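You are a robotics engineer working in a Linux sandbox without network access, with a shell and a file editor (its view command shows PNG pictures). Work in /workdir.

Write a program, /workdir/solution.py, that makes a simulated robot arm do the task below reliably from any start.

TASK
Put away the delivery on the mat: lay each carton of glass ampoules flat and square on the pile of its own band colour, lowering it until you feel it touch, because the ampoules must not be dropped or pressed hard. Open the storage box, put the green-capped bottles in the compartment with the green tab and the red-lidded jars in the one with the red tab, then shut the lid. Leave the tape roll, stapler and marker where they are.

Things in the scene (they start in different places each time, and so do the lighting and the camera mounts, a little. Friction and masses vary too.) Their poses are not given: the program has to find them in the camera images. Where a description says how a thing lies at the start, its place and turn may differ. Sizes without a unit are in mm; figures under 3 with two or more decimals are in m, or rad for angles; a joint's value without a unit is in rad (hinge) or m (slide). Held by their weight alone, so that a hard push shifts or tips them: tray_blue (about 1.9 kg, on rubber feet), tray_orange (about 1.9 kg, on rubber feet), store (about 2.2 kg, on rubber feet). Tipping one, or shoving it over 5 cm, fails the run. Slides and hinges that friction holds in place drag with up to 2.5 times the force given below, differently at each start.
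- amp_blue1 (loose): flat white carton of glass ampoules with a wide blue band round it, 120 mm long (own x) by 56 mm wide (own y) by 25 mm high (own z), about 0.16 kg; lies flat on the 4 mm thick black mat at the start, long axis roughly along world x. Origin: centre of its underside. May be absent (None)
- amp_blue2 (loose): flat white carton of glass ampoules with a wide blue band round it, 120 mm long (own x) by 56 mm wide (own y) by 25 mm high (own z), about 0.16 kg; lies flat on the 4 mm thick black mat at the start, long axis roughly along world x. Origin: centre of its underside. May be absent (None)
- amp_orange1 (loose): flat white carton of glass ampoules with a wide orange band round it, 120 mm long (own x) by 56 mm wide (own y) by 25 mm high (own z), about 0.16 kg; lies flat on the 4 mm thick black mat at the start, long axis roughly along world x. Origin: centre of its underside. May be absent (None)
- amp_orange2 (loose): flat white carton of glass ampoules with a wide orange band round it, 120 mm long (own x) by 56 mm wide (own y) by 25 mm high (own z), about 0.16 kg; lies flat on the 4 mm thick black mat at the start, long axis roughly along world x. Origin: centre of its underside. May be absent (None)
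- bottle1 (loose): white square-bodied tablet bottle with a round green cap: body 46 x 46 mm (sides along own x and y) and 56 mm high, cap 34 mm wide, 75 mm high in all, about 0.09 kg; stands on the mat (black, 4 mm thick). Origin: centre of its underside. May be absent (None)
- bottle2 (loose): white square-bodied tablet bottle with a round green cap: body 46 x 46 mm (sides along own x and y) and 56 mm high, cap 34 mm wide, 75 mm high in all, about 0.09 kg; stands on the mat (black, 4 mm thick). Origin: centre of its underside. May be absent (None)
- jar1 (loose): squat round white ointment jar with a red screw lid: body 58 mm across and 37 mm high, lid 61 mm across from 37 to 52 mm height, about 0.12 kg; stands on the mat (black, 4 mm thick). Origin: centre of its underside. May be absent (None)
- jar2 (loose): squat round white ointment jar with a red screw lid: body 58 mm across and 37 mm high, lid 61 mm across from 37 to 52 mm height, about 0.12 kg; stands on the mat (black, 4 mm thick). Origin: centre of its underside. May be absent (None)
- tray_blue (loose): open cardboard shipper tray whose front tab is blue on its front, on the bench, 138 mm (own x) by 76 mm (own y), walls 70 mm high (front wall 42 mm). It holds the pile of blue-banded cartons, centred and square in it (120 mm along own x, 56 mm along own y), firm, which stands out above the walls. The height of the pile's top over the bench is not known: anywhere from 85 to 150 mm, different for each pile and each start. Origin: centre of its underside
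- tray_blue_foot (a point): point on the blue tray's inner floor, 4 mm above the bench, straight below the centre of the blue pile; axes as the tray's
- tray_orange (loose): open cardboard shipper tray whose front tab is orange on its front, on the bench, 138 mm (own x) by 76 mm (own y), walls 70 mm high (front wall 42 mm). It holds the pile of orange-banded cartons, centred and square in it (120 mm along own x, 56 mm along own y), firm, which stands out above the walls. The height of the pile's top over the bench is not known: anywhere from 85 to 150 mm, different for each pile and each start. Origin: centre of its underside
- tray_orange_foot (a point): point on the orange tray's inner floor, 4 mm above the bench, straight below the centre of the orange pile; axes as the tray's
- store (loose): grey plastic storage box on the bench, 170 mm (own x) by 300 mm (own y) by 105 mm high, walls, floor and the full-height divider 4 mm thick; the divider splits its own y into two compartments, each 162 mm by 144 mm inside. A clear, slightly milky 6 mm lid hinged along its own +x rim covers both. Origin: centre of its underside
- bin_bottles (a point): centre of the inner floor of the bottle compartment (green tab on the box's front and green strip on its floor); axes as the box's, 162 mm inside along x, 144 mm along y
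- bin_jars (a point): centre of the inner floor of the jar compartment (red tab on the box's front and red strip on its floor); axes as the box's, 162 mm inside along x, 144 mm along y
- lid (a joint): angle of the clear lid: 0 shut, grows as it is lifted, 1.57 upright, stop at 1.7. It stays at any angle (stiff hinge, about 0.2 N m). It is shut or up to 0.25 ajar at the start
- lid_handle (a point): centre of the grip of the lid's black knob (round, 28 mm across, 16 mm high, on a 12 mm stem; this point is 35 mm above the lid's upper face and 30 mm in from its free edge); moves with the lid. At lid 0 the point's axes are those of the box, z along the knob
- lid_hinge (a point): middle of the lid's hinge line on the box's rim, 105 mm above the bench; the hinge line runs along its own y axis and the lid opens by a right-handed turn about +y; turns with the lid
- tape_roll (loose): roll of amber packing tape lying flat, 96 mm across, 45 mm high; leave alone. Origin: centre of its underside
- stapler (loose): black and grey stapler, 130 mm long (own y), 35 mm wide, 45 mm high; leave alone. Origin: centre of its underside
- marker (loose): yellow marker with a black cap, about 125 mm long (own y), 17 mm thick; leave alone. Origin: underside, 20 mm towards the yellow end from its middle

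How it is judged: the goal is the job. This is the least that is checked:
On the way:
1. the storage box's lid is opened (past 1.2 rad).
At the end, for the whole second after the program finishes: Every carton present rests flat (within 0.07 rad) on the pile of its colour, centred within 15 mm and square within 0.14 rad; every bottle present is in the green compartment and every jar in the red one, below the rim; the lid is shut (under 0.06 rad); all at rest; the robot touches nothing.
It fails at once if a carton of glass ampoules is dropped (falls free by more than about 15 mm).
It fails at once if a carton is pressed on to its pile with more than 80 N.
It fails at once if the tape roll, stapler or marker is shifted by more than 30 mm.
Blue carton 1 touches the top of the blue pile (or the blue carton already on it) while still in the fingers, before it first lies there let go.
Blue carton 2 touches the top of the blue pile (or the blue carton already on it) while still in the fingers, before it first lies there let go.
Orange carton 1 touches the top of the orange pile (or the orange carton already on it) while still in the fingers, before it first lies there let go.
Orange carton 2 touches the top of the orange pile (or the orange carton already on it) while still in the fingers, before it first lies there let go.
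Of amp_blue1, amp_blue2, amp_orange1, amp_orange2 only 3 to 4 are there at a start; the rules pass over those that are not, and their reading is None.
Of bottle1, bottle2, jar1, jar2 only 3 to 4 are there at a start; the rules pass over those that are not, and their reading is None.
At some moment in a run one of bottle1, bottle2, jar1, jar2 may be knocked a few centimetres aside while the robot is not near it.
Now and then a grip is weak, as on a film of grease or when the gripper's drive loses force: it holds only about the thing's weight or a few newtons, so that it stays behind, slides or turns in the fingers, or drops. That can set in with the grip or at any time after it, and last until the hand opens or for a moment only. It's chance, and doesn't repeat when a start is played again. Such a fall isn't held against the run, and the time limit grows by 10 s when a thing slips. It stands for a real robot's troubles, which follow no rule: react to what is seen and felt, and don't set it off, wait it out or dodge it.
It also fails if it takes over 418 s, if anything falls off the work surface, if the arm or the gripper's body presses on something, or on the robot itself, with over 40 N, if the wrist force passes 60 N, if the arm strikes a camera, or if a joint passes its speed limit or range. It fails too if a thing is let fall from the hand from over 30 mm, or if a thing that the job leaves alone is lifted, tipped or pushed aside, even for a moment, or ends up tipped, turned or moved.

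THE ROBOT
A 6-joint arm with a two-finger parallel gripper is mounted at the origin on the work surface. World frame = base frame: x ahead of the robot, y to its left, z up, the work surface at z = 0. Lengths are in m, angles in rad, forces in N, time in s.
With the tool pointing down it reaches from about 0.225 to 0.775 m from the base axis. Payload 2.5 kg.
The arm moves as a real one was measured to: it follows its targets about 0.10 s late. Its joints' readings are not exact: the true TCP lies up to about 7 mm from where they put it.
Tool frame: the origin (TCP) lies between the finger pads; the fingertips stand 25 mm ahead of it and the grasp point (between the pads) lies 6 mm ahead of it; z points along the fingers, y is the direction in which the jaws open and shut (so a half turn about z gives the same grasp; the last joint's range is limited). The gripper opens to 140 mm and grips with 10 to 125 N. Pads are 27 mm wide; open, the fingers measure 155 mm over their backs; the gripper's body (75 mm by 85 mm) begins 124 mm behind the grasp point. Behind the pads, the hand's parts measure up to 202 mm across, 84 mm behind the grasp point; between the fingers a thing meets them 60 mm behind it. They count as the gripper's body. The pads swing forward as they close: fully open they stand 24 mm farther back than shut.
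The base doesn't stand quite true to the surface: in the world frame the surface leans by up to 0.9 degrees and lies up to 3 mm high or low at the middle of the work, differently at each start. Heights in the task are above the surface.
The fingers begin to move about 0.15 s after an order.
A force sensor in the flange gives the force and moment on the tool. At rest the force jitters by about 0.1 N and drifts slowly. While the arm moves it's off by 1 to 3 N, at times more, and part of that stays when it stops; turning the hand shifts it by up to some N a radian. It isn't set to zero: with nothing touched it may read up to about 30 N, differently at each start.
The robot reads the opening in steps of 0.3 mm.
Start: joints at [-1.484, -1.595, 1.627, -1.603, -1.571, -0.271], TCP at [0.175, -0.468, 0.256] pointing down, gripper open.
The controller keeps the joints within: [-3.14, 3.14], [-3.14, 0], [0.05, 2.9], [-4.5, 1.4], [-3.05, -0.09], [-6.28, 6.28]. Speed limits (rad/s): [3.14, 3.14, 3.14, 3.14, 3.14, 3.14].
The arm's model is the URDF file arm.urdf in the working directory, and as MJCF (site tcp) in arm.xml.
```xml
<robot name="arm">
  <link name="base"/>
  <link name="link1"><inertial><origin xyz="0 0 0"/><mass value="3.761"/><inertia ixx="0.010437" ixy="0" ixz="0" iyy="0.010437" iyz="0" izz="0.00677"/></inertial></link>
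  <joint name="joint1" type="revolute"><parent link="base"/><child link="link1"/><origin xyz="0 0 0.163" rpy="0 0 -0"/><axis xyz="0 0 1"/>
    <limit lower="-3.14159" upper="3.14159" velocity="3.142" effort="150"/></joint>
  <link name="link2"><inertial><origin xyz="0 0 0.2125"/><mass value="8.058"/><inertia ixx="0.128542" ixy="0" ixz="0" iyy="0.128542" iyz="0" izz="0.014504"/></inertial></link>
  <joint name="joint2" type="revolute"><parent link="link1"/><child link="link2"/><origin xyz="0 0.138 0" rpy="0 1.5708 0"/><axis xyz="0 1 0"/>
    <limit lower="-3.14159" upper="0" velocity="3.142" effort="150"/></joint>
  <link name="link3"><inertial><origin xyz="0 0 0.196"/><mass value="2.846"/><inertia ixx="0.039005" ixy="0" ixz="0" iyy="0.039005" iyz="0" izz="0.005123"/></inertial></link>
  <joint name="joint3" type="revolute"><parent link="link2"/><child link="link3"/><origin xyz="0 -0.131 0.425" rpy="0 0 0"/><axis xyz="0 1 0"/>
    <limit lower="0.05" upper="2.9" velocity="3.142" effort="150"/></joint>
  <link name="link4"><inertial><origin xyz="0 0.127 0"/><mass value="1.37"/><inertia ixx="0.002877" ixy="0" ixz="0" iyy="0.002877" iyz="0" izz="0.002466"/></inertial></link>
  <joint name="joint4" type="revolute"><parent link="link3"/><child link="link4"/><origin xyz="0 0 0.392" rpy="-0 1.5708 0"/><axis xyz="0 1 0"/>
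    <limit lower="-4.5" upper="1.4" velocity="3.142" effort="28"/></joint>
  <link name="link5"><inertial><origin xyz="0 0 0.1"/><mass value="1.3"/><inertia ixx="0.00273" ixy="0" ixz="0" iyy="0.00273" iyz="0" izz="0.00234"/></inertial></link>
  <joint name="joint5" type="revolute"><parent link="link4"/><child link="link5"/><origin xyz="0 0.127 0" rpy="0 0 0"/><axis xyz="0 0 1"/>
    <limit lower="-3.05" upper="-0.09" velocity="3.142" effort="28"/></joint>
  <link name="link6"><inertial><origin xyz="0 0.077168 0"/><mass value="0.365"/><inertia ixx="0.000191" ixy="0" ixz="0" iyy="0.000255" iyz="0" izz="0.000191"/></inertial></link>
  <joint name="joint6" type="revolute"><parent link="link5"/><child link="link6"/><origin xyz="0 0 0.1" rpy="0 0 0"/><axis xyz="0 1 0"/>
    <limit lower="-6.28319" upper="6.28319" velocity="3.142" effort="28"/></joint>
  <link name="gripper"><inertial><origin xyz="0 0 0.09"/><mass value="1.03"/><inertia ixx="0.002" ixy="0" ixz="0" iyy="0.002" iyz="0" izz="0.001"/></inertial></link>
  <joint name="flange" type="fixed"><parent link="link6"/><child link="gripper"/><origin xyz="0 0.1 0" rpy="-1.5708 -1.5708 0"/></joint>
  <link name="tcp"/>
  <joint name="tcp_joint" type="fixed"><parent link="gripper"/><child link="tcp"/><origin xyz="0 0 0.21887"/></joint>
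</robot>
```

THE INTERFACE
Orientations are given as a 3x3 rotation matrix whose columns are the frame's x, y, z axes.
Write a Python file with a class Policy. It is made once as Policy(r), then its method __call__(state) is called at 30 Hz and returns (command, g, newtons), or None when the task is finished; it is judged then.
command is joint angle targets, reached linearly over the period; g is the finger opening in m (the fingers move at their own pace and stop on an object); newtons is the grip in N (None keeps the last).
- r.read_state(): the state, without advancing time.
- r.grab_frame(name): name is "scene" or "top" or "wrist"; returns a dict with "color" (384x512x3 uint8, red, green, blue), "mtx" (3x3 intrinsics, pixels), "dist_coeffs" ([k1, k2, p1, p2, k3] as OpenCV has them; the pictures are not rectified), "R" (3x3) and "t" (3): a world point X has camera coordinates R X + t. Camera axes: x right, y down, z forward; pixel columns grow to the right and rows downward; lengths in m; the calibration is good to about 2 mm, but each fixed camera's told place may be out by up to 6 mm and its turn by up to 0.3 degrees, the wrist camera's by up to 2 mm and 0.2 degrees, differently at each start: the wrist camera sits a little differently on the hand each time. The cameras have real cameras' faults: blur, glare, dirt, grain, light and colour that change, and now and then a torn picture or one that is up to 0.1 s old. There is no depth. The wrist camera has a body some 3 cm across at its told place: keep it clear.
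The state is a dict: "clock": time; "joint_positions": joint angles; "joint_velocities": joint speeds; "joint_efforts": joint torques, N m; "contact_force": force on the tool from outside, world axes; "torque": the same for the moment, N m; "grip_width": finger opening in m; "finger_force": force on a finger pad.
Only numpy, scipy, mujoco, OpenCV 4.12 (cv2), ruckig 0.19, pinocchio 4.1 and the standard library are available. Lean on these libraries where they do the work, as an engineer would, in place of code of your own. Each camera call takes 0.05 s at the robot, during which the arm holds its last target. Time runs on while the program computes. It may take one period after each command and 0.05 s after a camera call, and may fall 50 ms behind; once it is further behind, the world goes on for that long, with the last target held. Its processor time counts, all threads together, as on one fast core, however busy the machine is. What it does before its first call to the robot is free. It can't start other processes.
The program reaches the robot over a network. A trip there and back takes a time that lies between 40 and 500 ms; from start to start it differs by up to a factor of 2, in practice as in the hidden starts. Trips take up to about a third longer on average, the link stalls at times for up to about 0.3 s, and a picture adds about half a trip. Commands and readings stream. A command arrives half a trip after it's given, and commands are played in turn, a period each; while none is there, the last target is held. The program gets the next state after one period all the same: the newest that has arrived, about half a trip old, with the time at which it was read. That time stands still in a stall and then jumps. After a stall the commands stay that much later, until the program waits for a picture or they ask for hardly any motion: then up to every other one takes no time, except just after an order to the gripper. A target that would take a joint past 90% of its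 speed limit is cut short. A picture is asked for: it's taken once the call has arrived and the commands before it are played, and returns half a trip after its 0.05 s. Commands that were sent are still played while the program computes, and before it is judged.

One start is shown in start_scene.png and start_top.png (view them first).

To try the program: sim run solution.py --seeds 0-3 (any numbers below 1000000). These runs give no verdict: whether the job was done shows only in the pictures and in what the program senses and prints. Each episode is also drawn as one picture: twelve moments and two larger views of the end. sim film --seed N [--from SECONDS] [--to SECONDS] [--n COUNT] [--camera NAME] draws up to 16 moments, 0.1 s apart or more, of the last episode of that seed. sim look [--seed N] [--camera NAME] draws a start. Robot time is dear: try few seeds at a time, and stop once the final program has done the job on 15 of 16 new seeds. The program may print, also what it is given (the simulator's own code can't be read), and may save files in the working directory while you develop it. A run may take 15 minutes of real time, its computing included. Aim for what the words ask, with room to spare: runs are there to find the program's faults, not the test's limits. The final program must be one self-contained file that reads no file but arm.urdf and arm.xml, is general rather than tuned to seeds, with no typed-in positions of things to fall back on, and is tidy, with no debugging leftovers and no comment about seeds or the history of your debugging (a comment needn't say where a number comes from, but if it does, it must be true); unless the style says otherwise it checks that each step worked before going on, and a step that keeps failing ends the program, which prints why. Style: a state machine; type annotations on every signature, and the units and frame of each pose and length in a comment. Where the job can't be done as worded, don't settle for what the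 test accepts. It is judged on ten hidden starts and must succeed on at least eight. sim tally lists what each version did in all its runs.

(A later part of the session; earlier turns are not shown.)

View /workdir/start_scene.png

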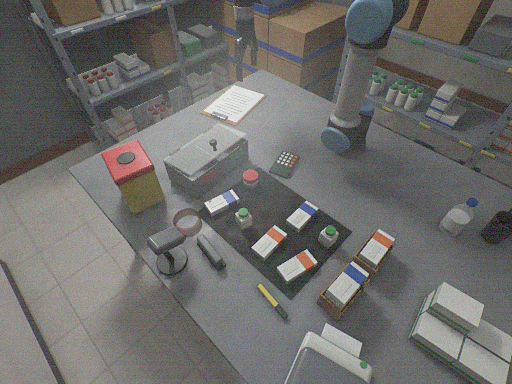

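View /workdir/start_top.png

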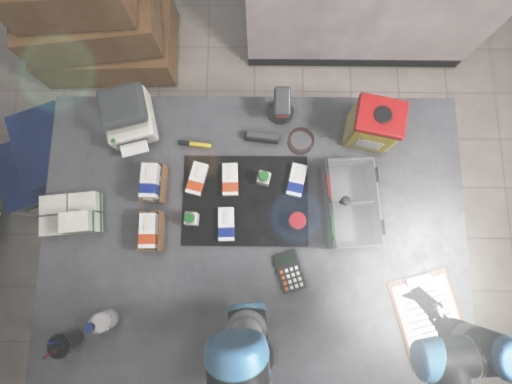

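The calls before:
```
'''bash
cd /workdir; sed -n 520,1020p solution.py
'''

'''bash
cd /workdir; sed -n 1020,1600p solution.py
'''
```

```text

def find_knob(box: Thing, views: Sequence[View]) -> tuple[float, Array] | None:
    """The lid's angle (rad) and the place (m, world) of the knob's grip."""
    poses = [knob_pose(box, angle) for angle in np.arange(-0.03, 1.75, 0.03)]
    rot, pos = max(poses, key=lambda pose: match(KNOB_EDGES, pose[0], pose[1][None], views, 0.006)[0])
    rot, pos = refine(KNOB_EDGES, rot, pos, views, (0.004, 0.004, 0.004, 0.01, 0.01, 0.01))
    if match(KNOB_EDGES, rot, pos[None], views, 0.003)[0] < 0.3:
        return None
    x, _, z = box.local(pos) - HINGE
    return float(np.arctan2(z, -x) - np.arctan2(KNOB[2], -KNOB[0])), pos


def find_mat(view: View) -> Array | None:
    """Centre (m, world) of the mat's upper face, looked for in front of the arm."""
    places = plan_grid(np.array([0.5, 0.0, MAT[2]]), (0.2, 0.35), 0.01).reshape(-1, 3)
    scores = match(MAT_EDGES.only(slice(None, None, 3)), np.eye(3), places, [view], 0.012)
    return places[scores.argmax()] if scores.max() > MIN_SCORE else None


def find_rings(overhead: View, views: Sequence[View], places: Array) -> list[Array]:
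    """Those of places (n, 3; m, world), refitted, at which the tape roll may lie."""
    scores, rings = match(TAPE_EDGES, np.eye(3), places, [overhead], 0.005), []
    for _ in range(4):
        best = places[scores.argmax()]
        scores[np.linalg.norm(places - best, axis=1) < TAPE_WIDTH / 2] = 0
        near = plan_grid(best, (0.012, 0.012), 0.004).reshape(-1, 3)
        matches = match(TAPE_EDGES, np.eye(3), near, views, 0.005)
        if matches.max() > MIN_SCORE:
            rings.append(near[matches.argmax()])
    return rings


def find_clutter(views: Sequence[View], grid: Array) -> Array:
    """Which cells of a plan grid (m, world) look black or coloured in most of the views."""
    marked, seen = np.zeros((2, *grid.shape[:2]))
    for view in views:
        index = view.index(view.project(grid)[0])
        light = cv2.GaussianBlur(-view.tones[Tone.DARK], (0, 0), 0.7)[index]
        chroma = cv2.GaussianBlur(view.tones[:Tone.LIGHT].max(axis=0), (0, 0), 1.0)[index]
        around = cv2.morphologyEx(light, cv2.MORPH_CLOSE, np.ones((25, 25)))
        marked += view.clear[index] * ((light < 0.62 * around) | (chroma > 15 + 0.1 * light))
        seen += view.clear[index]
    return marked > 0.45 * seen


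# --------------------------------------------------------------------------------------
# The hand's shape, and clearances
# --------------------------------------------------------------------------------------

OPEN = 0.140                                # m, the widest opening
CAMERA = np.array([0.081, 0.024, -0.199])   # m, tool frame: the wrist camera's nominal place


def pointing_down(yaw: float) -> Array:
    """The tool's orientation when it points down with its x axis at heading yaw (rad)."""
    return turn(EZ, yaw) @ np.diag([1.0, -1.0, -1.0])


def tips_ahead(opening: float) -> float:
    """How far (m) the fingertips stand ahead of the TCP; they swing on 0.1 m links."""
    return 0.025 - 0.1 * (1 - np.sqrt(1 - (max(opening / 2 - 0.005, 0) / 0.1) ** 2))


def hand_parts(opening: float) -> list[Array]:
    """Corners (m, tool frame) of convex bodies that cover the fingers and the palm."""
    tip, pad = tips_ahead(opening), opening / 2
    # Cross-sections: half thickness in x, inner and outer y, z.
    pad_tip = (0.015, pad - 0.002, pad + 0.009, tip + 0.002)
    pad_root = (0.015, pad - 0.002, pad + 0.012, tip - 0.060)
    knuckle = (0.021, pad - 0.004, pad + 0.034, tip - 0.066)
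    elbow = (0.021, 0.0, 0.075, -0.140)
    palm = (0.034, 0.0, 0.040, -0.140)
    body = (0.034, 0.0, 0.040, -0.180)
    return [np.array([[x, side * y, z] for half, inner, outer, z in sections
                      for x in (-half, half) for y in (inner, outer)])
            for sections in ((pad_tip, pad_root), (knuckle, elbow), (palm, body)) for side in (-1, 1)]


def perimeter(corners: Array) -> Array:
    """Points (m) round a polygon, too close together for one of the box's walls to slip between."""
    return np.concatenate([np.linspace(a, b, int(np.linalg.norm(b - a) / WALL) + 1, endpoint=False)
                           for a, b in zip(corners, np.roll(corners, -1, axis=0))])


@cache
def hand_points(opening: float) -> Array:
    """Points (m, tool frame) on the outside of the fingers, the body and the camera."""
    tip, pad = tips_ahead(opening), opening / 2
    # A finger's cross-sections: distance behind its tip, size in x, size in y from the pad's face.
    sections = [(0.0, 0.027, 0.0075), (0.048, 0.027, 0.009), (0.060, 0.027, 0.018),
                (0.072, 0.038, 0.031), (0.110, 0.038, max(0.031, 0.06 - pad))]
    parts = [rectangle(across, out) + [0, side * (pad + out / 2), tip - back]
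             for back, across, out in sections for side in (-1, 1)]
    parts += [rectangle(0.075, 0.085) - 0.118 * EZ, rectangle(0.04, 0.04) + CAMERA + 0.02 * EZ]
    return np.concatenate([perimeter(part) for part in parts])


@dataclass(frozen=True)
class Block:
    """An obstacle: an upright prism over a rectangle with rounded corners."""
    centre: Array       # m, world; its z is the height of the top
    yaw: float          # rad
    size: Array         # m, along its own x and y
    radius: float = 0.0  # m, of the corners

    def plan_distance(self, points: Array) -> Array:
        """Distance (m) in the plan from world points to its outline, negative inside."""
        beyond = np.abs((points - self.centre) @ turn(EZ, self.yaw))[..., :2] - self.size[:2] / 2 + self.radius
        return np.linalg.norm(np.maximum(beyond, 0), axis=-1) + np.minimum(beyond.max(axis=-1), 0) - self.radius

    def distance(self, points: Array) -> Array:
        """Distance (m) from world points to the block, negative inside."""
        return np.maximum(self.plan_distance(points), points[..., 2] - self.centre[2])


@dataclass(frozen=True)
class Clutter(Block):
    """An obstacle of any outline, given as a plan grid of distances about its centre."""
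    distances: Array | None = None      # m

    def plan_distance(self, points: Array) -> Array:
        cells = (points - self.centre)[..., :2] / GRID + (np.array(self.distances.shape) - 1) / 2
        return ndimage.map_coordinates(self.distances, cells.reshape(-1, 2).T, order=1,
                                       cval=1.0).reshape(cells.shape[:-1])


def block_of(thing: Thing) -> Block:
    size = thing.shape.size
    return Block(thing.at(size[2] * EZ), thing.yaw, size, 0.0 if thing.shape.symmetry else size[0] / 2)


def wall_blocks(box: Thing) -> list[Block]:
    """The box's four walls and its divider."""
    length, width, height = BOX
    slabs = [((x, 0, height), (WALL, width)) for x in (-(length - WALL) / 2, (length - WALL) / 2)]
    slabs += [((0, y, height), (length, WALL)) for y in (-(width - WALL) / 2, 0, (width - WALL) / 2)]
    return [Block(box.at(top), box.yaw, np.array(size)) for top, size in slabs]


def lid_blocks(box: Thing, angle: float) -> list[Block]:
    """The lid at angle (rad), with all the space under it, and its knob."""
    across, up = BOX[0] * np.cos(angle), BOX[0] * np.sin(angle)
    return [Block(box.at(HINGE + [0.003 - across / 2, 0, up + 0.006]), box.yaw,
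                  np.array([abs(across) + 0.006, BOX[1]])),
            Block(knob_pose(box, angle)[1] + 0.016 * EZ, box.yaw, np.full(2, KNOB_WIDTH))]


def clearance(points: Array, blocks: Iterable[Block]) -> float:
    """The least distance (m) from any of the world points to any of the blocks."""
    return min((float(block.distance(points).min()) for block in blocks), default=1.0)


def skyline(start: Array, end: Array, radius: float, blocks: Iterable[Block]) -> float:
    """Height (m, world) of the tallest block within radius (m) of a line in the plan."""
    line = np.linspace(start, end, 30)
    return max((block.centre[2] for block in blocks if block.plan_distance(line).min() < radius), default=0.0)


# --------------------------------------------------------------------------------------
# The arm
# --------------------------------------------------------------------------------------

PERIOD = 1 / 30         # s
FAST = 0.40             # m/s, with an empty hand
CARRY = 0.30            # m/s, with a load
CAREFUL = 0.08          # m/s, between other things
FEEL = 0.005            # m/s, while contact is possible
CREEP = 0.003           # m/s, while contact is due
TURN_RADIUS = 0.25      # m of travel that a radian of yaw counts as
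TOUCH_FORCE = 4.0       # N, taken as contact
BUMP_FORCE = 12.0       # N, taken as a collision

Steps = Generator[None, None, Any]      # yields once per control period
Guard = Callable[[], bool]


class StepFailed(Exception):
    """A step did not work, but may when tried again."""


class Dropped(Exception):
    """The load has left the fingers."""


def progress(length: float, speed: float) -> Array:
    """Share of a path of the given length (m) covered after each period of a smooth move."""
    if length < 1e-5:
        return np.ones(1)
    wish, trajectory = ruckig.InputParameter(1), ruckig.Trajectory(1)
    wish.target_position = [length]
    wish.max_velocity, wish.max_acceleration, wish.max_jerk = [speed], [0.9], [5.0]
    ruckig.Ruckig(1).calculate(wish, trajectory)
    times = np.linspace(0, trajectory.duration, int(trajectory.duration / PERIOD) + 2)[1:]
    return np.array([trajectory.at_time(t)[0][0] for t in times]) / length


def within_reach(pos: Array) -> Array:
    """The TCP place (m, world), drawn in towards the base if the elbow would straighten."""
    # From the arm's model (m): TCP to wrist 0.319, shoulder height 0.163, upper arm and
    # forearm 0.817 together, wrist offsets 0.1 outwards and 0.134 sideways.
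    wrist_over_shoulder = pos[2] + 0.319 - 0.163
    limit = np.hypot(np.sqrt(0.81 ** 2 - wrist_over_shoulder ** 2) + 0.1, 0.134)
    radius = np.hypot(*pos[:2])
    return np.array([*pos[:2] * np.clip(radius, 0.27, limit) / radius, pos[2]])


class Arm:
    """Turns hand motions into joint and finger targets, and reads the sensors."""

    def __init__(self, robot: Any) -> None:
        self.robot = robot
        self.model = mujoco.MjModel.from_xml_path("arm.xml")
        self.data = mujoco.MjData(self.model)
        self.state: dict[str, Any] = robot.read_state()
        self.joints = np.array(self.state["joint_positions"])   # rad, commanded
        self.pos, rot = self.forward(self.joints)               # m, world: commanded TCP
        self.yaw = heading(rot)                                 # rad, commanded
        self.opening = OPEN                                     # m, commanded
        self.grip_force = 20.0                                  # N

    @property
    def width(self) -> float:
        """The measured opening (m)."""
        return self.state["grip_width"]

    @property
    def force(self) -> Array:
        """The force on the tool (N, world axes), with the sensor's offset in it."""
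        return np.array(self.state["contact_force"])

    @property
    def measured_pos(self) -> Array:
        """The TCP (m, world) at the time of the latest readings."""
        return self.forward(self.state["joint_positions"])[0]

    def forward(self, joints: Array) -> tuple[Array, Array]:
        """The TCP's place (m, world) and orientation."""
        self.data.qpos[:] = joints
        mujoco.mj_kinematics(self.model, self.data)
        return self.data.site_xpos[0].copy(), self.data.site_xmat[0].reshape(3, 3).copy()

    def inverse(self, pos: Array, yaw: float) -> Array:
        """Joint angles near the present ones for a TCP place (m, world) and yaw (rad)."""
        joints, jacobian, wanted = self.joints.copy(), np.zeros((6, 6)), pointing_down(yaw)
        for _ in range(20):
            here, rot = self.forward(joints)
            error = np.r_[pos - here, Rotation.from_matrix(wanted @ rot.T).as_rotvec()]
            if np.abs(error).max() < 1e-5 and joints[2] > 0.1:
                return joints
            mujoco.mj_comPos(self.model, self.data)
            mujoco.mj_jacSite(self.model, self.data, jacobian[:3], jacobian[3:], 0)
            joints += np.clip(np.linalg.lstsq(jacobian, error, rcond=1e-3)[0], -0.2, 0.2)
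        raise StepFailed(f"{np.round(pos, 3)} is out of reach")

    def step(self, pos: Array, yaw: float) -> Steps:
        """Command a nearby pose (m, rad, world), over several periods if the joints need it."""
        target = self.inverse(pos, yaw)
        periods = int(np.abs(target - self.joints).max() / (2.2 * PERIOD)) + 1
        self.pos, self.yaw = pos, yaw
        for self.joints in np.linspace(self.joints, target, periods + 1)[1:]:
            yield

    def move(self, pos: Array, yaw: float | None = None, speed: float = FAST,
             guard: Guard | None = None) -> Steps:
        """Go straight to a pose (m, rad, world). Returns False if the guard stopped it."""
        start, start_yaw = self.pos, self.yaw
        swing = 0.0 if yaw is None else yaw - start_yaw
        for share in progress(max(np.linalg.norm(pos - start), abs(swing) * TURN_RADIUS), speed):
            if guard is not None and guard():
                return False
            yield from self.step(start + share * (pos - start), start_yaw + share * swing)
        return True

    def move_to_height(self, z: float, speed: float = FAST, guard: Guard | None = None) -> Steps:
        """Go straight up or down to a TCP height (m, world)."""
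        return (yield from self.move(np.array([*self.pos[:2], z]), None, speed, guard))

    def wait(self, seconds: float) -> Steps:
        for _ in range(round(seconds / PERIOD)):
            yield

    def settle(self) -> Steps:
        """Wait until the readings show that the arm has caught up with its commands."""
        since = self.state["clock"]
        for _ in range(60):
            tolerance = 6e-4 if self.state["clock"] < since + 0.6 else 0.01     # rad; a load deflects it
            if np.abs(self.state["joint_positions"] - self.joints).max() < tolerance:
                return
            yield

    def force_at_rest(self) -> Steps:
        """Settle, and return the mean force reading (N, world axes)."""
        yield from self.settle()
        readings = []
        for _ in range(4):
            yield
            readings.append(self.force)
        return np.mean(readings, axis=0)

    def descend(self, pos: Array) -> Steps:
        """Go down to a TCP place (m, world), slowly at the last; on a bump, come back up and fail."""
        start, zero = self.pos, (yield from self.force_at_rest())

        def bumped() -> bool:
            return np.linalg.norm(self.force - zero) > BUMP_FORCE

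        nearly = pos + (start - pos) * min(0.02 / (start[2] - pos[2]), 1)
        if ((yield from self.move(nearly, None, CAREFUL, bumped))
                and (yield from self.move(pos, None, 0.03, bumped))):
            yield from self.settle()
            if not bumped():
                return
        yield from self.move(start, None, CAREFUL)
        raise StepFailed("the hand met something on its way down")

    def feel_down(self, expected: float, lowest: float, abort: Guard, newtons: float = TOUCH_FORCE) -> Steps:
        """Lower the hand until something pushes back with newtons; returns whether anything did.

        expected and lowest are TCP heights (m, world). Readings come late and contact is
        stiff, so the hand creeps near the expected height and never runs far ahead of them.
        """
        zero, threshold = (yield from self.force_at_rest())[2], newtons
        deadline = self.state["clock"] + 3 * (self.pos[2] - lowest) / CREEP
        while self.pos[2] > lowest:
            if abort() or self.state["clock"] > deadline:
                return False
            if self.force[2] - zero > threshold:
                # The commands still on their way make a firm contact grow; then they are taken back.
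                yield from self.step(np.array([*self.pos[:2], self.measured_pos[2]]), self.yaw)
                for _ in self.wait(0.5):
                    if self.force[2] - zero > threshold + TOUCH_FORCE:
                        yield from self.wait(0.2)
                        return True
                    yield
                threshold += TOUCH_FORCE / 2        # it gave way: the load turned or slid in the pads
            speed = CREEP if self.pos[2] < expected + 0.005 else FEEL
            in_step = self.measured_pos[2] - self.pos[2] < 0.0023
            yield from self.step(self.pos - EZ * speed * PERIOD * in_step, self.yaw)
        # In a weak grip the load keeps sliding, and little more than its weight is felt to go.
        return (yield from self.force_at_rest())[2] - zero > 0.4 * newtons

    def set_fingers(self, opening: float) -> Steps:
        """Open or narrow the fingers (m) and wait until they are there."""
        self.opening = opening
        for _ in range(90):
            if abs(self.width - opening) < 0.002:
                return
            yield

    def grip(self, newtons: float) -> Steps:
        """Close the fingers, and return the opening (m) at which they come to rest."""
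        start, widths = self.width, []
        self.opening, self.grip_force = 0.0, newtons
        for _ in range(120):
            yield
            widths.append((self.state["clock"], self.width))
            earlier = [width for clock, width in widths if clock < self.state["clock"] - 0.2]
            if earlier and earlier[-1] < start - 0.002 and abs(earlier[-1] - self.width) < 0.0005:
                break
        return self.width

    def picture(self) -> Steps:
        """Hold still and return the wrist camera's View, with the hand masked out."""
        yield from self.wait(0.27)
        frame = self.robot.grab_frame("wrist")
        rot = pointing_down(self.yaw)
        return View(frame, [part @ rot.T + self.pos for part in hand_parts(self.opening)])


# --------------------------------------------------------------------------------------
# The state machine
# --------------------------------------------------------------------------------------

SWEEP_HEIGHT = 0.34     # m, world: TCP height for surveys; clears the open lid
LOOK_HEIGHT = 0.14      # m: TCP over the middle of a thing that is looked at closely
BOX_HEIGHT = 0.26       # m: TCP over the bench for looking into the box
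HEADROOM = 0.028        # m: between a load and whatever it passes over or is lowered to
LID_UP = 1.63           # rad
LID_CLEAR = 1.55        # rad, from which the lid is out of the hand's way
SLOT_X = 0.038          # m, box frame: far enough fore or aft to leave room for a second thing
HOLD_FORCE = 12.0       # N, so that a load slides in the pads before it is pressed hard
KNOB_FORCE = 12.0       # N, light enough for the knob to pivot between the pads
LID_FORCE = 30.0        # N, at which the lid is taken to be jammed
SPARE_OPENINGS = (0.024, 0.018, 0.012, 0.008)   # m, wider than the thing on the way in
MAX_TRIES = 4           # failures in a row of one step

# Camera stations: m, world x and y from the mat's centre.
SURVEY_STATIONS = np.array([(-0.13, 0.34), (0.03, 0.32), (0.03, 0.08), (-0.09, -0.06), (0.02, -0.16),
                            (-0.08, -0.34)])
SEARCH_STATIONS = np.array([(-0.12, -0.34), (0.0, -0.3), (0.04, -0.1), (-0.1, 0.0), (0.04, 0.14),
                            (0.03, 0.34), (-0.13, 0.3)])
MAT_STATIONS = np.array([(0.02, 0.12), (-0.06, 0.0), (0.02, -0.12)])


class State(Enum):
    SURVEY = auto()
    CHOOSE = auto()
    OPEN_LID = auto()
    SHUT_LID = auto()
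    MEASURE_PILES = auto()
    PICK = auto()
    STORE = auto()
    STACK = auto()
    CHECK_BIN = auto()
    CHECK_PILE = auto()
    SEARCH = auto()
    DONE = auto()


@dataclass(frozen=True)
class Grasp:
    pos: Array      # m, world: the TCP
    yaw: float      # rad
    opening: float  # m, on the way in
    width: float    # m, expected once the fingers have closed
    room: float     # m, the least clearance round the fingers


@dataclass(frozen=True)
class Load:
    """What the hand holds."""
    shape: Shape
    width: float        # m, the opening at the grip
    hang: float         # m, how far its underside is below the TCP
    doubt: float = 0.0  # m, by how much less than that it may hang
    twist: float = 0.0  # rad, its yaw less the hand's


class Policy:
    """Surveys the bench, fills the box, shuts it, stacks the cartons and checks the mat."""

    def __init__(self, r: Any) -> None:
        self.arm = Arm(r)
        self.mat = np.zeros(3)                      # m, world: centre of its upper face
        self.slope = np.zeros(3)                    # of the bench, along world x and y
        self.fixed_views: list[View] = []           # from the fixed cameras, at the start
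        self.box: Thing | None = None
        self.lid_angle = 0.0                        # rad
        self.bases: dict[Tone, Thing] = {}          # each pile's top carton at the start
        self.piles: dict[Tone, Thing] = {}          # each pile's top carton now
        self.things: list[Thing] = []               # known, and not in the hand or on a pile
        self.clutter: Clutter | None = None         # what lies round the mat, to be left alone
        self.delivered: Counter[Tone] = Counter()
        self.stacked: Counter[Tone] = Counter()
        self.target: Thing | None = None            # the thing being put away
        self.dropped = False                        # the target is only where it left the fingers
        self.load: Load | None = None
        self.failures: Counter[State] = Counter()   # in a row, of each state
        self.rearranged = 0                         # stored things moved to make room
        self.fruitless_searches = 0
        self.mat_checked = False
        self.steps = self.run()

    def __call__(self, state: dict[str, Any]) -> tuple[Array, float, float] | None:
        self.arm.state = state
        try:
            next(self.steps)
        except StopIteration:
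            return None
        return self.arm.joints, self.arm.opening, self.arm.grip_force

    def say(self, text: str) -> None:
        print(f"{self.arm.state['clock']:6.1f} s  {text}")

    def run(self) -> Steps:
        """Run each state's handler, which returns the next state or raises StepFailed."""
        handlers = {State.SURVEY: self.survey, State.CHOOSE: self.choose, State.OPEN_LID: self.open_lid,
                    State.SHUT_LID: self.shut_lid, State.PICK: self.pick, State.STORE: self.store,
                    State.STACK: self.stack, State.SEARCH: self.search,
                    State.MEASURE_PILES: self.measure_piles, State.CHECK_BIN: self.check_bin,
                    State.CHECK_PILE: self.check_pile}
        state, failures = State.SURVEY, self.failures
        while state is not State.DONE:
            try:
                following = yield from handlers[state]()
                failures[state] = 0
            except Dropped:
                following = self.after_drop()
            except StepFailed as reason:
                failures[state] += 1
                self.say(f"{state.name} failed: {reason}")
                if failures[state] >= MAX_TRIES:
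                    self.say(f"stopping: {state.name} failed {MAX_TRIES} times in a row")
                    return
                following = state if state is State.SURVEY or self.load else State.CHOOSE
            state = following

    def after_drop(self) -> State:
        """The state that looks for a lost load, going by where it left the fingers."""
        colour, pos = self.target.shape.colour, self.target.pos
        if self.is_stored(self.target):
            return State.CHECK_BIN
        if colour in CARTON_COLOURS and np.linalg.norm((pos - self.piles[colour].pos)[:2]) < 0.06:
            return State.CHECK_PILE
        self.things.append(self.target)
        return State.PICK

    # ---- What is known -----------------------------------------------------------------

    # Every pos below is in m, in the world frame.
```

```text

    def mat_level(self, pos: Array) -> float:
        """Height (m, world) of the plane of the mat's upper face at a place (m, world)."""
        return float(self.mat[2] + self.slope @ (pos - self.mat))

    def ground(self, pos: Array) -> float:
        """Height (m, world) of the mat, the box's floor or the bench at a place (m, world)."""
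        if self.in_box(pos):
            return float(self.box.pos[2] + WALL + self.slope @ (pos - self.box.pos))
        return self.mat_level(pos) - (0.0 if self.off_mat(pos) < 0.01 else MAT[2])

    def off_mat(self, points: Array) -> Array:
        """How far (m) world points are beyond the mat's edge, negative over the mat."""
        return Block(self.mat, 0.0, MAT).plan_distance(points)

    def in_box(self, pos: Array) -> bool:
        return self.box is not None and bool((np.abs(self.box.local(pos)[:2]) < BOX[:2] / 2).all())

    def on_pile(self, pos: Array) -> bool:
        return any(block.plan_distance(pos) < 0 for block in self.pile_blocks())

    def bin_y(self, colour: Tone) -> float:
        """Centre (m, box frame y) of the compartment for a colour."""
        return BIN_Y * np.sign(self.box.shape.spot[1]) * (1 if colour is Tone.RED else -1)

    def is_stored(self, thing: Thing) -> bool:
        colour = thing.shape.colour
        return (colour in CONTAINER_COLOURS and self.in_box(thing.pos)
                and self.box.local(thing.pos)[1] * self.bin_y(colour) > 0)

    def stored(self, colour: Tone) -> list[Thing]:
        return [thing for thing in self.things if thing.shape.colour is colour and self.is_stored(thing)]

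    def missing(self) -> Counter[Tone]:
        """Things of the delivery whose whereabouts are not known."""
        return self.delivered - self.stacked - Counter(thing.shape.colour for thing in self.things)

    def note(self, seen: Sequence[Thing]) -> None:
        """Take in sightings; each replaces the nearest known thing of its colour, if one is near."""
        seen = [thing for thing in seen if not self.on_pile(thing.pos)]
        pairs = sorted(((np.linalg.norm(new.pos - old.pos), new, old) for new, old in product(seen, self.things)
                        if new.shape.colour is old.shape.colour), key=lambda pair: pair[0])
        unpaired = list(seen)
        for distance, new, old in pairs:
            near = 0.03 if self.missing()[new.shape.colour] or self.in_box(new.pos) else 0.09     # m
            if distance < near and new in unpaired and old in self.things:
                unpaired.remove(new)
                self.things[self.things.index(old)] = new
        self.things += unpaired

    def pile_blocks(self) -> list[Block]:
        return [Block(pile.at(CARTON[2] * EZ), pile.yaw, TRAY) for pile in self.piles.values()]

    def obstacles(self, but: Thing | None = None, lid: bool = True) -> list[Block]:
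        """All that is known to stand on the bench, but for one thing, and with or without the lid."""
        blocks = [block_of(thing) for thing in self.things if thing is not but] + self.pile_blocks()
        if self.box is not None:
            blocks += wall_blocks(self.box) + (lid_blocks(self.box, self.lid_angle) if lid else [])
        return blocks

    @property
    def box_yaw(self) -> float:
        """The hand's yaw (rad) at the box: jaws along the hinge, camera away from the lid."""
        return wrap(self.box.yaw + np.pi)

    # ---- Shared motions ------------------------------------------------------------------

    def travel(self, pos: Array, yaw: float) -> Steps:
        """Take the empty hand to a pose (m, rad, world): straight, or over what is in the way."""
        arm, pos = self.arm, within_reach(pos)
        hand, blocks = hand_points(OPEN), self.obstacles()
        swept = np.array([hand @ pointing_down(angle).T for angle in np.linspace(arm.yaw, yaw, 40)])
        for height in np.arange(min(arm.pos[2], pos[2]), SWEEP_HEIGHT + 0.02, 0.02):
            start, end = (within_reach(np.array([*p[:2], max(p[2], height)])) for p in (arm.pos, pos))
            if clearance(swept + np.linspace(start, end, 40)[:, None], blocks) > 0.018:
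                break
        else:
            start, end = (within_reach(np.array([*p[:2], SWEEP_HEIGHT])) for p in (arm.pos, pos))
        yield from arm.move(start)
        arm.opening = OPEN
        yield from arm.move(end, yaw)
        yield from arm.move(pos)

    def look_from(self, pos: Array, yaw: float) -> Steps:
        """Return the View with the TCP at a pose (m, rad, world)."""
        yield from self.travel(pos, yaw)
        yield from self.arm.set_fingers(OPEN)
        return (yield from self.arm.picture())

    def look_over(self, point: Array, height: float, yaw: float, aside: Sequence[float] = (0, 0)) -> Steps:
        """Return the View with the camera over a point (m, world), moved aside (m, world x, y).

        The TCP is at height (m, world) or, if things stand near, above them.
        """
        pos = np.array([*(point - pointing_down(yaw) @ CAMERA)[:2] + aside, height])
        pos[2] = max(height, skyline(pos, pos, 0.11, self.obstacles()) + 0.045)
        return (yield from self.look_from(pos, yaw))

    def sweep(self, stations: Array) -> Steps:
        """Return Views from high over stations (m, world x and y from the mat's centre)."""
        views = []
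        for station in stations:
            views.append((yield from self.look_over(self.mat, SWEEP_HEIGHT, 0.0, station)))
        return views

    # ---- States: surveying and choosing ----------------------------------------------------

    def survey(self) -> Steps:
        """Find the mat, the delivery on it, and the box and the piles to either side of it."""
        if not self.fixed_views:
            fixed = [View(self.arm.robot.grab_frame(name)) for name in ("top", "scene")]
            mat = find_mat(fixed[0])
            if mat is None:
                raise StepFailed("no mat in sight")
            self.mat, self.fixed_views = mat, fixed
        shift = self.failures[State.SURVEY] * np.array([-0.015, 0.04])      # m: new angles on a new try
        views = yield from self.sweep(SURVEY_STATIONS + shift)
        mat, fixed = self.mat, self.fixed_views
        self.things = self.find_delivery(views)
        self.fit_bench(views)
        sides = [(mat + side * (MAT[1] / 2 + 0.16) * EY - 0.07 * EX, (0.27, 0.14)) for side in (-1, 1)]
        tops = np.arange(PILE_TOPS[0] - 0.01, PILE_TOPS[1] + 0.015, 0.008)
        for colour in CARTON_COLOURS:
            pile = find_pile(colour, views + fixed, sides, tops)
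            if pile is None:
                raise StepFailed(f"no pile of {NAMES[colour]}s in sight")
            self.piles[colour] = pile
        box = find_box(views + fixed, sides)
        if box is None:
            raise StepFailed("no storage box in sight")
        level = (box.pos[2] + self.mat_level(box.pos) - MAT[2]) / 2     # two estimates, about as good
        self.box = replace(box, pos=np.array([*box.pos[:2], level]))
        self.map_clutter(views + fixed[:1])
        self.lid_angle = 0.25
        self.delivered = Counter(thing.shape.colour for thing in self.things)
        self.say("on the mat: " + ", ".join(f"{n} {NAMES[colour]}" for colour, n in self.delivered.items()))
        return State.CHOOSE

    def find_delivery(self, views: Sequence[View]) -> list[Thing]:
        """What stands on the mat, and bottles and jars that have been knocked off it."""
        return distinct(find_things(CARTON_COLOURS, views, self.mat, MAT / 2, self.ground)
                        + find_things(CONTAINER_COLOURS, views, self.mat, MAT / 2 + 0.08, self.ground))

    def fit_bench(self, views: Sequence[View]) -> None:
        """Fit the mat's plane to the heights at which the things on it are seen."""
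        things = [fit(thing.shape, thing.pos, thing.yaw, views, 0.01) for thing in self.things]
        if len(things) < 3:
            raise StepFailed("hardly anything on the mat")
        places = np.array([thing.pos for thing in things])
        design = np.c_[np.ones(len(places)), (places - self.mat)[:, :2]]
        plane = optimize.least_squares(
            lambda p: np.r_[(design @ p - places[:, 2]) / 0.0015, p[1:] / 0.015],
            [np.median(places[:, 2]), 0, 0], loss="cauchy", x_scale=0.01).x
        self.mat, self.slope = np.array([*self.mat[:2], plane[0]]), np.array([*plane[1:], 0])
        _, centre = refine(MAT_EDGES, np.eye(3), self.mat, views, (0.02, 0.02, 0.001, 1e-4, 1e-4, 0.01))
        self.mat[:2] = centre[:2]

    def map_clutter(self, views: Sequence[View]) -> None:
        """Map the tape roll, the stapler, the marker and whatever else lies round the mat."""
        half = MAT[:2] / 2 + 0.16
        grid = plan_grid(self.mat, half, GRID)
        cells = find_clutter(views, grid) & (self.off_mat(grid) > 0.012)
        for thing in self.things:
            cells &= block_of(thing).plan_distance(grid) > 0.015
        cells = ndimage.binary_closing(cells, np.ones((9, 9)))
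        bench = grid[::2, ::2][self.off_mat(grid[::2, ::2]) > 0.03] - MAT[2] * EZ
        for ring in find_rings(self.fixed_views[0], views, bench):     # too thin to show as clutter
            cells |= np.linalg.norm((grid - ring)[..., :2], axis=-1) < TAPE_WIDTH / 2
        distances = GRID * (ndimage.distance_transform_edt(~cells) - ndimage.distance_transform_edt(cells))
        self.clutter = Clutter(self.mat + (CLUTTER_HEIGHT - MAT[2]) * EZ, 0.0, 2 * half, distances=distances)

    def choose(self) -> Steps:
        """Decide what to do next. The tall things go first, out of the fingers' way."""
        yield
        self.dropped = False
        pending = [thing for thing in self.things if not self.is_stored(thing)]
        tall = [thing for thing in pending if thing.shape.colour in CONTAINER_COLOURS]
        needs_box = tall or any(self.in_box(thing.pos) for thing in pending)
        if self.missing() and self.fruitless_searches < 2:
            return State.SEARCH
        if needs_box and self.lid_angle < LID_CLEAR:
            return State.OPEN_LID
        if not needs_box and self.lid_angle > 0:
            return State.SHUT_LID
        if not tall and len(self.bases) < len(self.piles):
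            return State.MEASURE_PILES
        if pending:
            askew = [thing for thing in pending if self.on_pile(thing.pos)]
            target = max(tall or askew or pending, key=self.readiness)
            blocker = self.in_the_way(target) if self.rearranged < 2 else None
            self.rearranged += blocker is not None
            self.target = blocker or target
            return State.PICK
        if not self.mat_checked:
            return State.SEARCH
        lost = ", ".join(NAMES[colour] for colour in self.missing())
        self.say(f"stopping: could not find: {lost}" if lost else "everything is put away")
        return State.DONE

    def readiness(self, thing: Thing) -> float:
        """Ranks things for picking: those with room for the fingers, then those nearer the box."""
        return min(self.plan_grasp(thing).room, 0.008) - 0.001 * abs(thing.pos[1] - self.box.pos[1])

    def in_the_way(self, thing: Thing) -> Thing | None:
        """A stored thing that has come to lie so that this one has no room beside it."""
        grip, others = thing.shape.grips[0], self.stored(thing.shape.colour)
        load = Load(thing.shape, grip.width, grip.tips + tips_ahead(grip.width))
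        return others[0] if others and self.plan_slot(load)[1] < 0.002 else None

    def search(self) -> Steps:
        """Look over the whole bench for lost things or, at the end, over the mat for leftovers."""
        lost = list(self.missing())
        if lost and self.fruitless_searches < 2:
            views = yield from self.sweep(SEARCH_STATIONS[::1 if self.arm.pos[1] < self.mat[1] else -1])
            self.note(self.find_lost(lost, views, self.mat - 0.05 * EX, (0.28, 0.52)))
            self.fruitless_searches = self.fruitless_searches + 1 if self.missing() else 0
        else:
            views = yield from self.sweep(MAT_STATIONS)
            self.note([thing for thing in self.find_delivery(views) if not self.in_box(thing.pos)])
            self.mat_checked = True
        return State.CHOOSE

    def find_lost(self, colours: Sequence[Tone], views: Sequence[View], centre: Array,
                  half: Sequence[float]) -> list[Thing]:
        """Things, however they lie, on the ground or on a carton, around centre (m, world)."""
        cartons = [block_of(thing) for thing in self.things
                   if thing.shape.colour in CARTON_COLOURS and thing is not self.target]
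        found = find_things(colours, views, centre, half, self.ground, tumbled=True)
        raised = find_things(colours, views, centre, half, lambda pos: self.ground(pos) + CARTON[2],
                             tumbled=True)
        return distinct(found + [thing for thing in raised
                                 if thing.pos[2] > self.ground(thing.pos) + 0.018
                                 and any(block.plan_distance(thing.pos) < 0.005 for block in cartons)])

    # ---- States: the lid -------------------------------------------------------------------

    def refit_box(self, views: Sequence[View]) -> None:
        """Correct the box's place in the plan and its yaw from close views."""
        box = fit(self.box.shape, self.box.pos, self.box.yaw, views, 0.0002)
        if np.linalg.norm(box.pos - self.box.pos) < 0.025:
            self.box = box

    def locate_knob(self, views: list[View]) -> Steps:
        """Look at the knob from close by, update the lid's angle, and return the knob's place."""
        knob = knob_pose(self.box, self.lid_angle)[1]
        towards_middle = turn(EZ, self.box.yaw) @ EX * (0.06 if self.lid_angle < 1 else -0.06)
        for pos in (knob + towards_middle, knob):
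            views.append((yield from self.look_from(pos + 0.075 * EZ, self.box_yaw)))
        found = find_knob(self.box, views[-3:])
        if found is None:
            raise StepFailed("the lid's knob is not in sight")
        self.lid_angle, knob = found
        return knob

    def swing_lid(self, knob: Array, goal: float, to_stop: bool) -> Steps:
        """Grip the knob (m, world) and lead it round the hinge to the angle goal (rad).

        With to_stop it then feels its way on down; returns whether the rim stopped it.
        """
        arm, start, stopped = self.arm, self.lid_angle, False
        grasp = knob + (tips_ahead(KNOB_WIDTH) - 0.017) * EZ
        arm.opening = 0.055
        yield from arm.move(within_reach(grasp + 0.04 * EZ), self.box_yaw)
        yield from arm.set_fingers(0.055)
        yield from arm.descend(grasp)
        zero = arm.force
        width = yield from arm.grip(KNOB_FORCE)

        def in_trouble() -> bool:
            holding = abs(arm.width - KNOB_WIDTH) < 0.007 and arm.width > width - 0.005
            return not holding or np.linalg.norm(arm.force - zero) > LID_FORCE

        offset = grasp - knob_pose(self.box, start)[1]
< truncated lines 274-310 >
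...      self.lid_angle = 0.0
        self.say("lid shut")
        return State.CHOOSE

    # ---- States: picking -------------------------------------------------------------------

    def plan_grasp(self, thing: Thing) -> Grasp:
        """The roomiest grasp, with the fingers over the mat and little turning where possible."""
        shape, blocks = thing.shape, self.obstacles(but=thing)
        blocks = [block for block in blocks if block.plan_distance(thing.pos) < 0.15]
        if self.on_pile(thing.pos):
            blocks = [block for block in blocks if block.plan_distance(thing.pos) > 0]
        usual = self.box_yaw / 2 if shape.colour in CONTAINER_COLOURS else 0.0
        options = []
        for (rank, grip), spare, step in product(enumerate(shape.grips), SPARE_OPENINGS, range(24)):
            swing = step * np.pi / 12
            if not grip.any_yaw and abs(wrap(swing, min(shape.symmetry, np.pi))) > 0.01:
                continue
            yaw = wrap(thing.yaw + swing - usual) + usual
            pos = thing.pos + (grip.tips + tips_ahead(grip.width)) * EZ
            points = hand_points(grip.width + spare) @ pointing_down(yaw).T + pos
            free = clearance(points, blocks)
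            stray = self.off_mat(points[points[:, 2] < thing.pos[2] + 0.055]).max(initial=0.0)
            grasp = Grasp(pos, yaw, grip.width + spare, grip.width, min(free, spare / 2))
            merit = grasp.room + 0.1 * min(free, 0.025) + 0.5 * min(clearance(points, [self.clutter]), 0.02)
            options.append((merit - 0.1 * stray - 0.004 * rank - 0.001 * abs(yaw - usual), grasp))
        return max(options, key=lambda option: option[0])[1]

    def locate_target(self) -> Steps:
        """Look at the target and its neighbours from close by, and return it as it now lies."""
        old, yaw = self.target, self.plan_grasp(self.target).yaw
        colour, height = old.shape.colour, old.pos[2] + old.shape.size[2] / 2 + LOOK_HEIGHT
        if self.off_mat(old.pos) > 0:
            height = max(height, 0.23)      # clear of whatever else stands on the bench
        if self.on_pile(old.pos):
            self.things.remove(old)
            top = yield from self.look_at_pile(colour, -0.005, 0.035)
            if top.top < self.piles[colour].top + CARTON[2] / 2:
                raise StepFailed(f"the {NAMES[colour]} has left its pile")
            self.things.append(replace(top, shape=old.shape))
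            return self.things[-1]
        views = [(yield from self.look_over(old.pos, height, yaw)),
                 (yield from self.look_over(old.pos, height, yaw, (pointing_down(yaw) @ CAMERA)[:2]))]
        seen = find_things(COLOURS, views, old.pos, (0.15, 0.15), self.ground)
        plain_to_see = any(t.shape.colour is colour and t.score > SURE_SCORE
                           and np.linalg.norm(t.pos - old.pos) < 0.1 for t in seen)
        if self.dropped or not plain_to_see:
            for aside in ((0.0, -0.13), (0.0, 0.13)):
                views.append((yield from self.look_over(old.pos, max(height, BOX_HEIGHT), 0.0, aside)))
            seen = distinct(seen + self.find_lost([colour], views, old.pos, (0.18, 0.18)))
        self.things.remove(old)
        self.note(seen)
        candidates = [t for t in seen if t.shape.colour is colour and t in self.things
                      and self.is_stored(t) == self.is_stored(old)]
        nearest = min(candidates, key=lambda t: np.linalg.norm(t.pos - old.pos), default=None)
        if nearest is None or np.linalg.norm(nearest.pos - old.pos) > 0.03:
            raise StepFailed(f"the {NAMES[colour]} has moved")
        return nearest

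    def pick(self) -> Steps:
        """Grip the target, and check by the opening that it is between the pads."""
        arm = self.arm
        thing = yield from self.locate_target()
        grasp, colour = self.plan_grasp(thing), thing.shape.colour
        if grasp.room < 0:
            raise StepFailed(f"no room for the fingers round the {NAMES[colour]}")
        near = skyline(grasp.pos, grasp.pos, 0.06, [*self.obstacles(lid=False), self.clutter])
        arm.opening = grasp.opening
        yield from arm.move(within_reach(np.array([*grasp.pos[:2], arm.pos[2]])), grasp.yaw)
        yield from arm.set_fingers(grasp.opening)
        yield from arm.move(np.array([*grasp.pos[:2], max(thing.top, near) + 0.04]))
        yield from arm.descend(grasp.pos)
        width = yield from arm.grip(HOLD_FORCE)
        if abs(width - grasp.width) > 0.007:
            yield from self.let_go(grasp.opening)
            raise StepFailed(f"the fingers closed to {width * 1000:.0f} mm on the {NAMES[colour]}")
        self.things.remove(thing)
        handled = self.stacked[colour] + len(self.stored(colour)) + 1
        self.delivered[colour] = max(self.delivered[colour], handled)
        # Heights are taken the same way as that of the destination, so that their errors cancel.
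        underside = thing.pos[2]
        if colour in CONTAINER_COLOURS and underside < self.ground(thing.pos) + 0.015:
            underside = self.ground(thing.pos)
        self.target, self.dropped = thing, False
        doubt = 0.012 if thing.shape.tumbled else 0.0       # it may have been leaning on something
        self.load = Load(thing.shape, width, grasp.pos[2] - underside, doubt, thing.yaw - grasp.yaw)
        return State.STACK if colour in CARTON_COLOURS else State.STORE

    def let_go(self, opening: float) -> Steps:
        """Open the fingers (m) and lift them straight out from among whatever is near."""
        arm = self.arm
        yield from arm.set_fingers(opening)
        self.load = None
        clear = max(skyline(arm.pos, arm.pos, 0.08, [*self.obstacles(lid=False), self.clutter]) + 0.045,
                    arm.pos[2] + 0.05)
        yield from arm.move(np.array([*arm.pos[:2], clear]), None, 0.2)

    # ---- States: carrying and setting down -------------------------------------------------

    def grip_changed(self) -> bool:
        return self.arm.width < self.load.width - 0.005

    def check_grip(self) -> Steps:
        """After a slip, allow for a load that hangs lower, or fail if it has gone."""
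        arm, load = self.arm, self.load
        if not self.grip_changed():
            return
        where = arm.measured_pos
        yield from arm.wait(0.8)
        if arm.width > 0.015:
            self.say(f"the {NAMES[load.shape.colour]} slid in the fingers")
            hang = load.shape.size[2] + tips_ahead(arm.width)
            self.load = replace(load, width=arm.width, hang=hang, doubt=load.doubt + hang - load.hang)
            return
        self.target = Thing(load.shape, np.array([*where[:2], self.ground(where)]), arm.yaw, 0.0)
        self.dropped = True
        self.say(f"the {NAMES[load.shape.colour]} slipped out of the fingers")
        yield from self.let_go(0.03)
        raise Dropped

    def carry(self, point: Array, yaw: float) -> Steps:
        """Take the load, as low as is safe, to above a point (m, world), ending at yaw (rad)."""
        arm = self.arm
        while True:
            blocks = [*self.obstacles(lid=self.lid_angle < LID_CLEAR), self.clutter]
            radius = max(np.linalg.norm(self.load.shape.size[:2]) / 2, 0.05) + 0.02
            below = max(skyline(arm.pos, point, radius, blocks), self.ground(arm.pos), self.ground(point))
            height = max(below + HEADROOM + self.load.hang, arm.pos[2])
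            if ((yield from arm.move_to_height(height, 0.15, self.grip_changed))
                    and (yield from arm.move(np.array([*point[:2], height]), yaw, CARRY, self.grip_changed))):
                return
            yield from self.check_grip()

    def set_down(self, level: float) -> Steps:
        """Lower the load until it is felt to rest on a surface near level (m, world)."""
        arm = self.arm
        top, zero = arm.pos[2], (yield from arm.force_at_rest())

        def bumped() -> bool:
            return np.linalg.norm(arm.force - zero) > BUMP_FORCE

        while True:
            yield from self.check_grip()
            rest = level + self.load.hang
            yield from arm.move_to_height(min(rest + HEADROOM - 0.005, arm.pos[2]), CAREFUL,
                                          lambda: bumped() or self.grip_changed())
            if not bumped():
                yield from arm.settle()
            if bumped():
                yield from arm.move_to_height(top, CAREFUL)
                raise StepFailed("the load met something on its way down")
            if (yield from arm.feel_down(rest, rest - self.load.doubt - 0.012, self.grip_changed)):
                return
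            if not self.grip_changed():
                yield from arm.move_to_height(top, CAREFUL)
                raise StepFailed("felt nothing under the load")

    def plan_slot(self, load: Load) -> tuple[Array, float]:
        """Where (m, world) in its compartment a load is to stand, and its clearance (m) there.

        The ends of the compartment are preferred, which leaves room for a second one.
        """
        shape, rot = load.shape, pointing_down(self.box_yaw)
        outline = rectangle(*shape.size[:2]) if shape.symmetry else circle(shape.size[0])
        points = np.concatenate([perimeter(outline) @ turn(EZ, self.box_yaw + load.twist).T, np.zeros((1, 3)),
                                 hand_points(load.width + 0.012) @ rot.T + load.hang * EZ])
        blocks = [block for block in self.obstacles() if block.plan_distance(self.box.pos) < BOX[1] / 2]
        options = []
        for x, y in product(np.arange(-0.053, 0.054, 0.003), (-0.012, -0.006, 0.0, 0.006, 0.012)):
            slot = self.box.at([x, self.bin_y(shape.colour) + y, WALL])
            room = clearance(points + slot, blocks)
            merit = min(room, 0.008) + 0.1 * min(room, 0.02) + 0.05 * min(abs(x), SLOT_X) - 0.02 * abs(y)
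            options.append((merit, slot, room))
        _, slot, room = max(options, key=lambda option: option[0])
        return np.array([*slot[:2], self.ground(slot)]), room

    def store(self) -> Steps:
        """Stand the load in its compartment."""
        arm, shape = self.arm, self.load.shape
        (slot, room), y = self.plan_slot(self.load), self.bin_y(shape.colour)
        if room < -0.002:
            raise StepFailed(f"no room for the {NAMES[shape.colour]} in its compartment")
        if not self.in_box(arm.pos):
            yield from self.carry(self.box.at([-BOX[0] / 2 - 0.08, y, 0]), self.box_yaw)
        yield from self.carry(slot, self.box_yaw)
        yield from self.set_down(slot[2])
        yield from self.let_go(arm.width + 0.012)
        self.target = Thing(shape, slot, self.box_yaw, 0.0)
        return State.CHECK_BIN

    def check_bin(self) -> Steps:
        """Look that the box holds one more of the target's kind, and in which compartment."""
        shape = self.target.shape
        colour, y = shape.colour, self.bin_y(shape.colour)
        known = [thing for thing in self.things if thing.shape.colour is colour and self.in_box(thing.pos)]
        views = []
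        for x, aside in ((0.025, 0.0), (-0.01, -0.07), (0.025, -0.14)):
            pos = self.box.at([x, y + aside * np.sign(y), BOX_HEIGHT])
            views.append((yield from self.look_from(pos, self.box_yaw)))
            seen = find_things([colour], views, self.box.pos, (0.16, 0.16), self.ground,
                               tumbled=len(views) > 1 or shape.tumbled)
            seen = [thing for thing in seen if self.in_box(thing.pos)]
            if len(seen) > len(known):
                self.things = [thing for thing in self.things if thing not in known] + seen
                if not all(self.is_stored(thing) for thing in seen):
                    raise StepFailed(f"a {NAMES[colour]} is in the wrong compartment")
                self.say(f"{NAMES[colour]} stored")
                return State.CHOOSE
        if self.dropped:
            raise StepFailed(f"the {NAMES[colour]} is not to be seen in the box")
        self.things.append(self.target)
        self.say(f"{NAMES[colour]} stored by feel; the pictures do not show it")
        return State.CHOOSE

    def look_at_pile(self, colour: Tone, low: float, high: float) -> Steps:
        """Return a pile's top carton, expected between low and high (m) above the known one."""
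        pile, views = self.piles[colour], []
        tops = pile.top + np.arange(low, high + 0.001, 0.005)
        found = None
        for aside in ((0.045, 0.0), (-0.045, 0.0), (0.0, 0.1), (0.0, -0.1)):
            views.append((yield from self.look_over(pile.pos, pile.top + 0.10, 0.0, aside)))
            if len(views) > 1:
                found = find_pile(colour, views, [(pile.pos, (0.07, 0.05))], tops)
                if found is not None and found.score > SURE_SCORE:
                    break
        if found is None:
            raise StepFailed(f"the pile of {NAMES[colour]}s is not in sight")
        return found

    def measure_piles(self) -> Steps:
        """Measure each pile from close by before anything is laid on it."""
        for colour in self.piles:
            if colour not in self.bases:
                self.bases[colour] = self.piles[colour] = yield from self.look_at_pile(colour, -0.03, 0.03)
        return State.CHOOSE

    def stack(self) -> Steps:
        """Lay the load on its pile."""
        arm, colour = self.arm, self.load.shape.colour
        base, pile = self.bases[colour], self.piles[colour]
        yaw = arm.yaw + wrap(base.yaw - arm.yaw, np.pi)
        if np.linalg.norm((arm.pos - base.pos)[:2]) > 0.06:
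            side = np.sign(self.mat[1] - base.pos[1])
            edge = max(side * other.pos[1] for other in self.piles.values()) + 0.135
            yield from self.carry(np.array([base.pos[0], side * edge, 0]), yaw)
        yield from self.carry(base.pos, yaw)
        yield from self.set_down(pile.top)
        yield from self.let_go(arm.width + 0.025)
        return State.CHECK_PILE

    def check_pile(self) -> Steps:
        """Look that the target's pile has grown by a carton that lies square on it."""
        colour = self.target.shape.colour
        base, pile = self.bases[colour], self.piles[colour]
        top = yield from self.look_at_pile(colour, -0.005, 0.035)
        if top.top < pile.top + CARTON[2] / 2:
            raise StepFailed(f"the {NAMES[colour]} is not on its pile")
        off, askew = np.linalg.norm((top.pos - base.pos)[:2]), abs(wrap(top.yaw - base.yaw, np.pi))
        if off > 0.009 or askew > 0.08 or self.dropped:
            self.things.append(replace(top, shape=RESTING[colour][0]))
            raise StepFailed(f"the {NAMES[colour]} is to be laid again "
                             f"({off * 1000:.0f} mm off, {askew:.2f} rad askew)")
        self.piles[colour] = top
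        self.stacked[colour] += 1
        self.say(f"{NAMES[colour]} stacked, {off * 1000:.1f} mm off and {askew:.3f} rad askew")
        return State.CHOOSE
```

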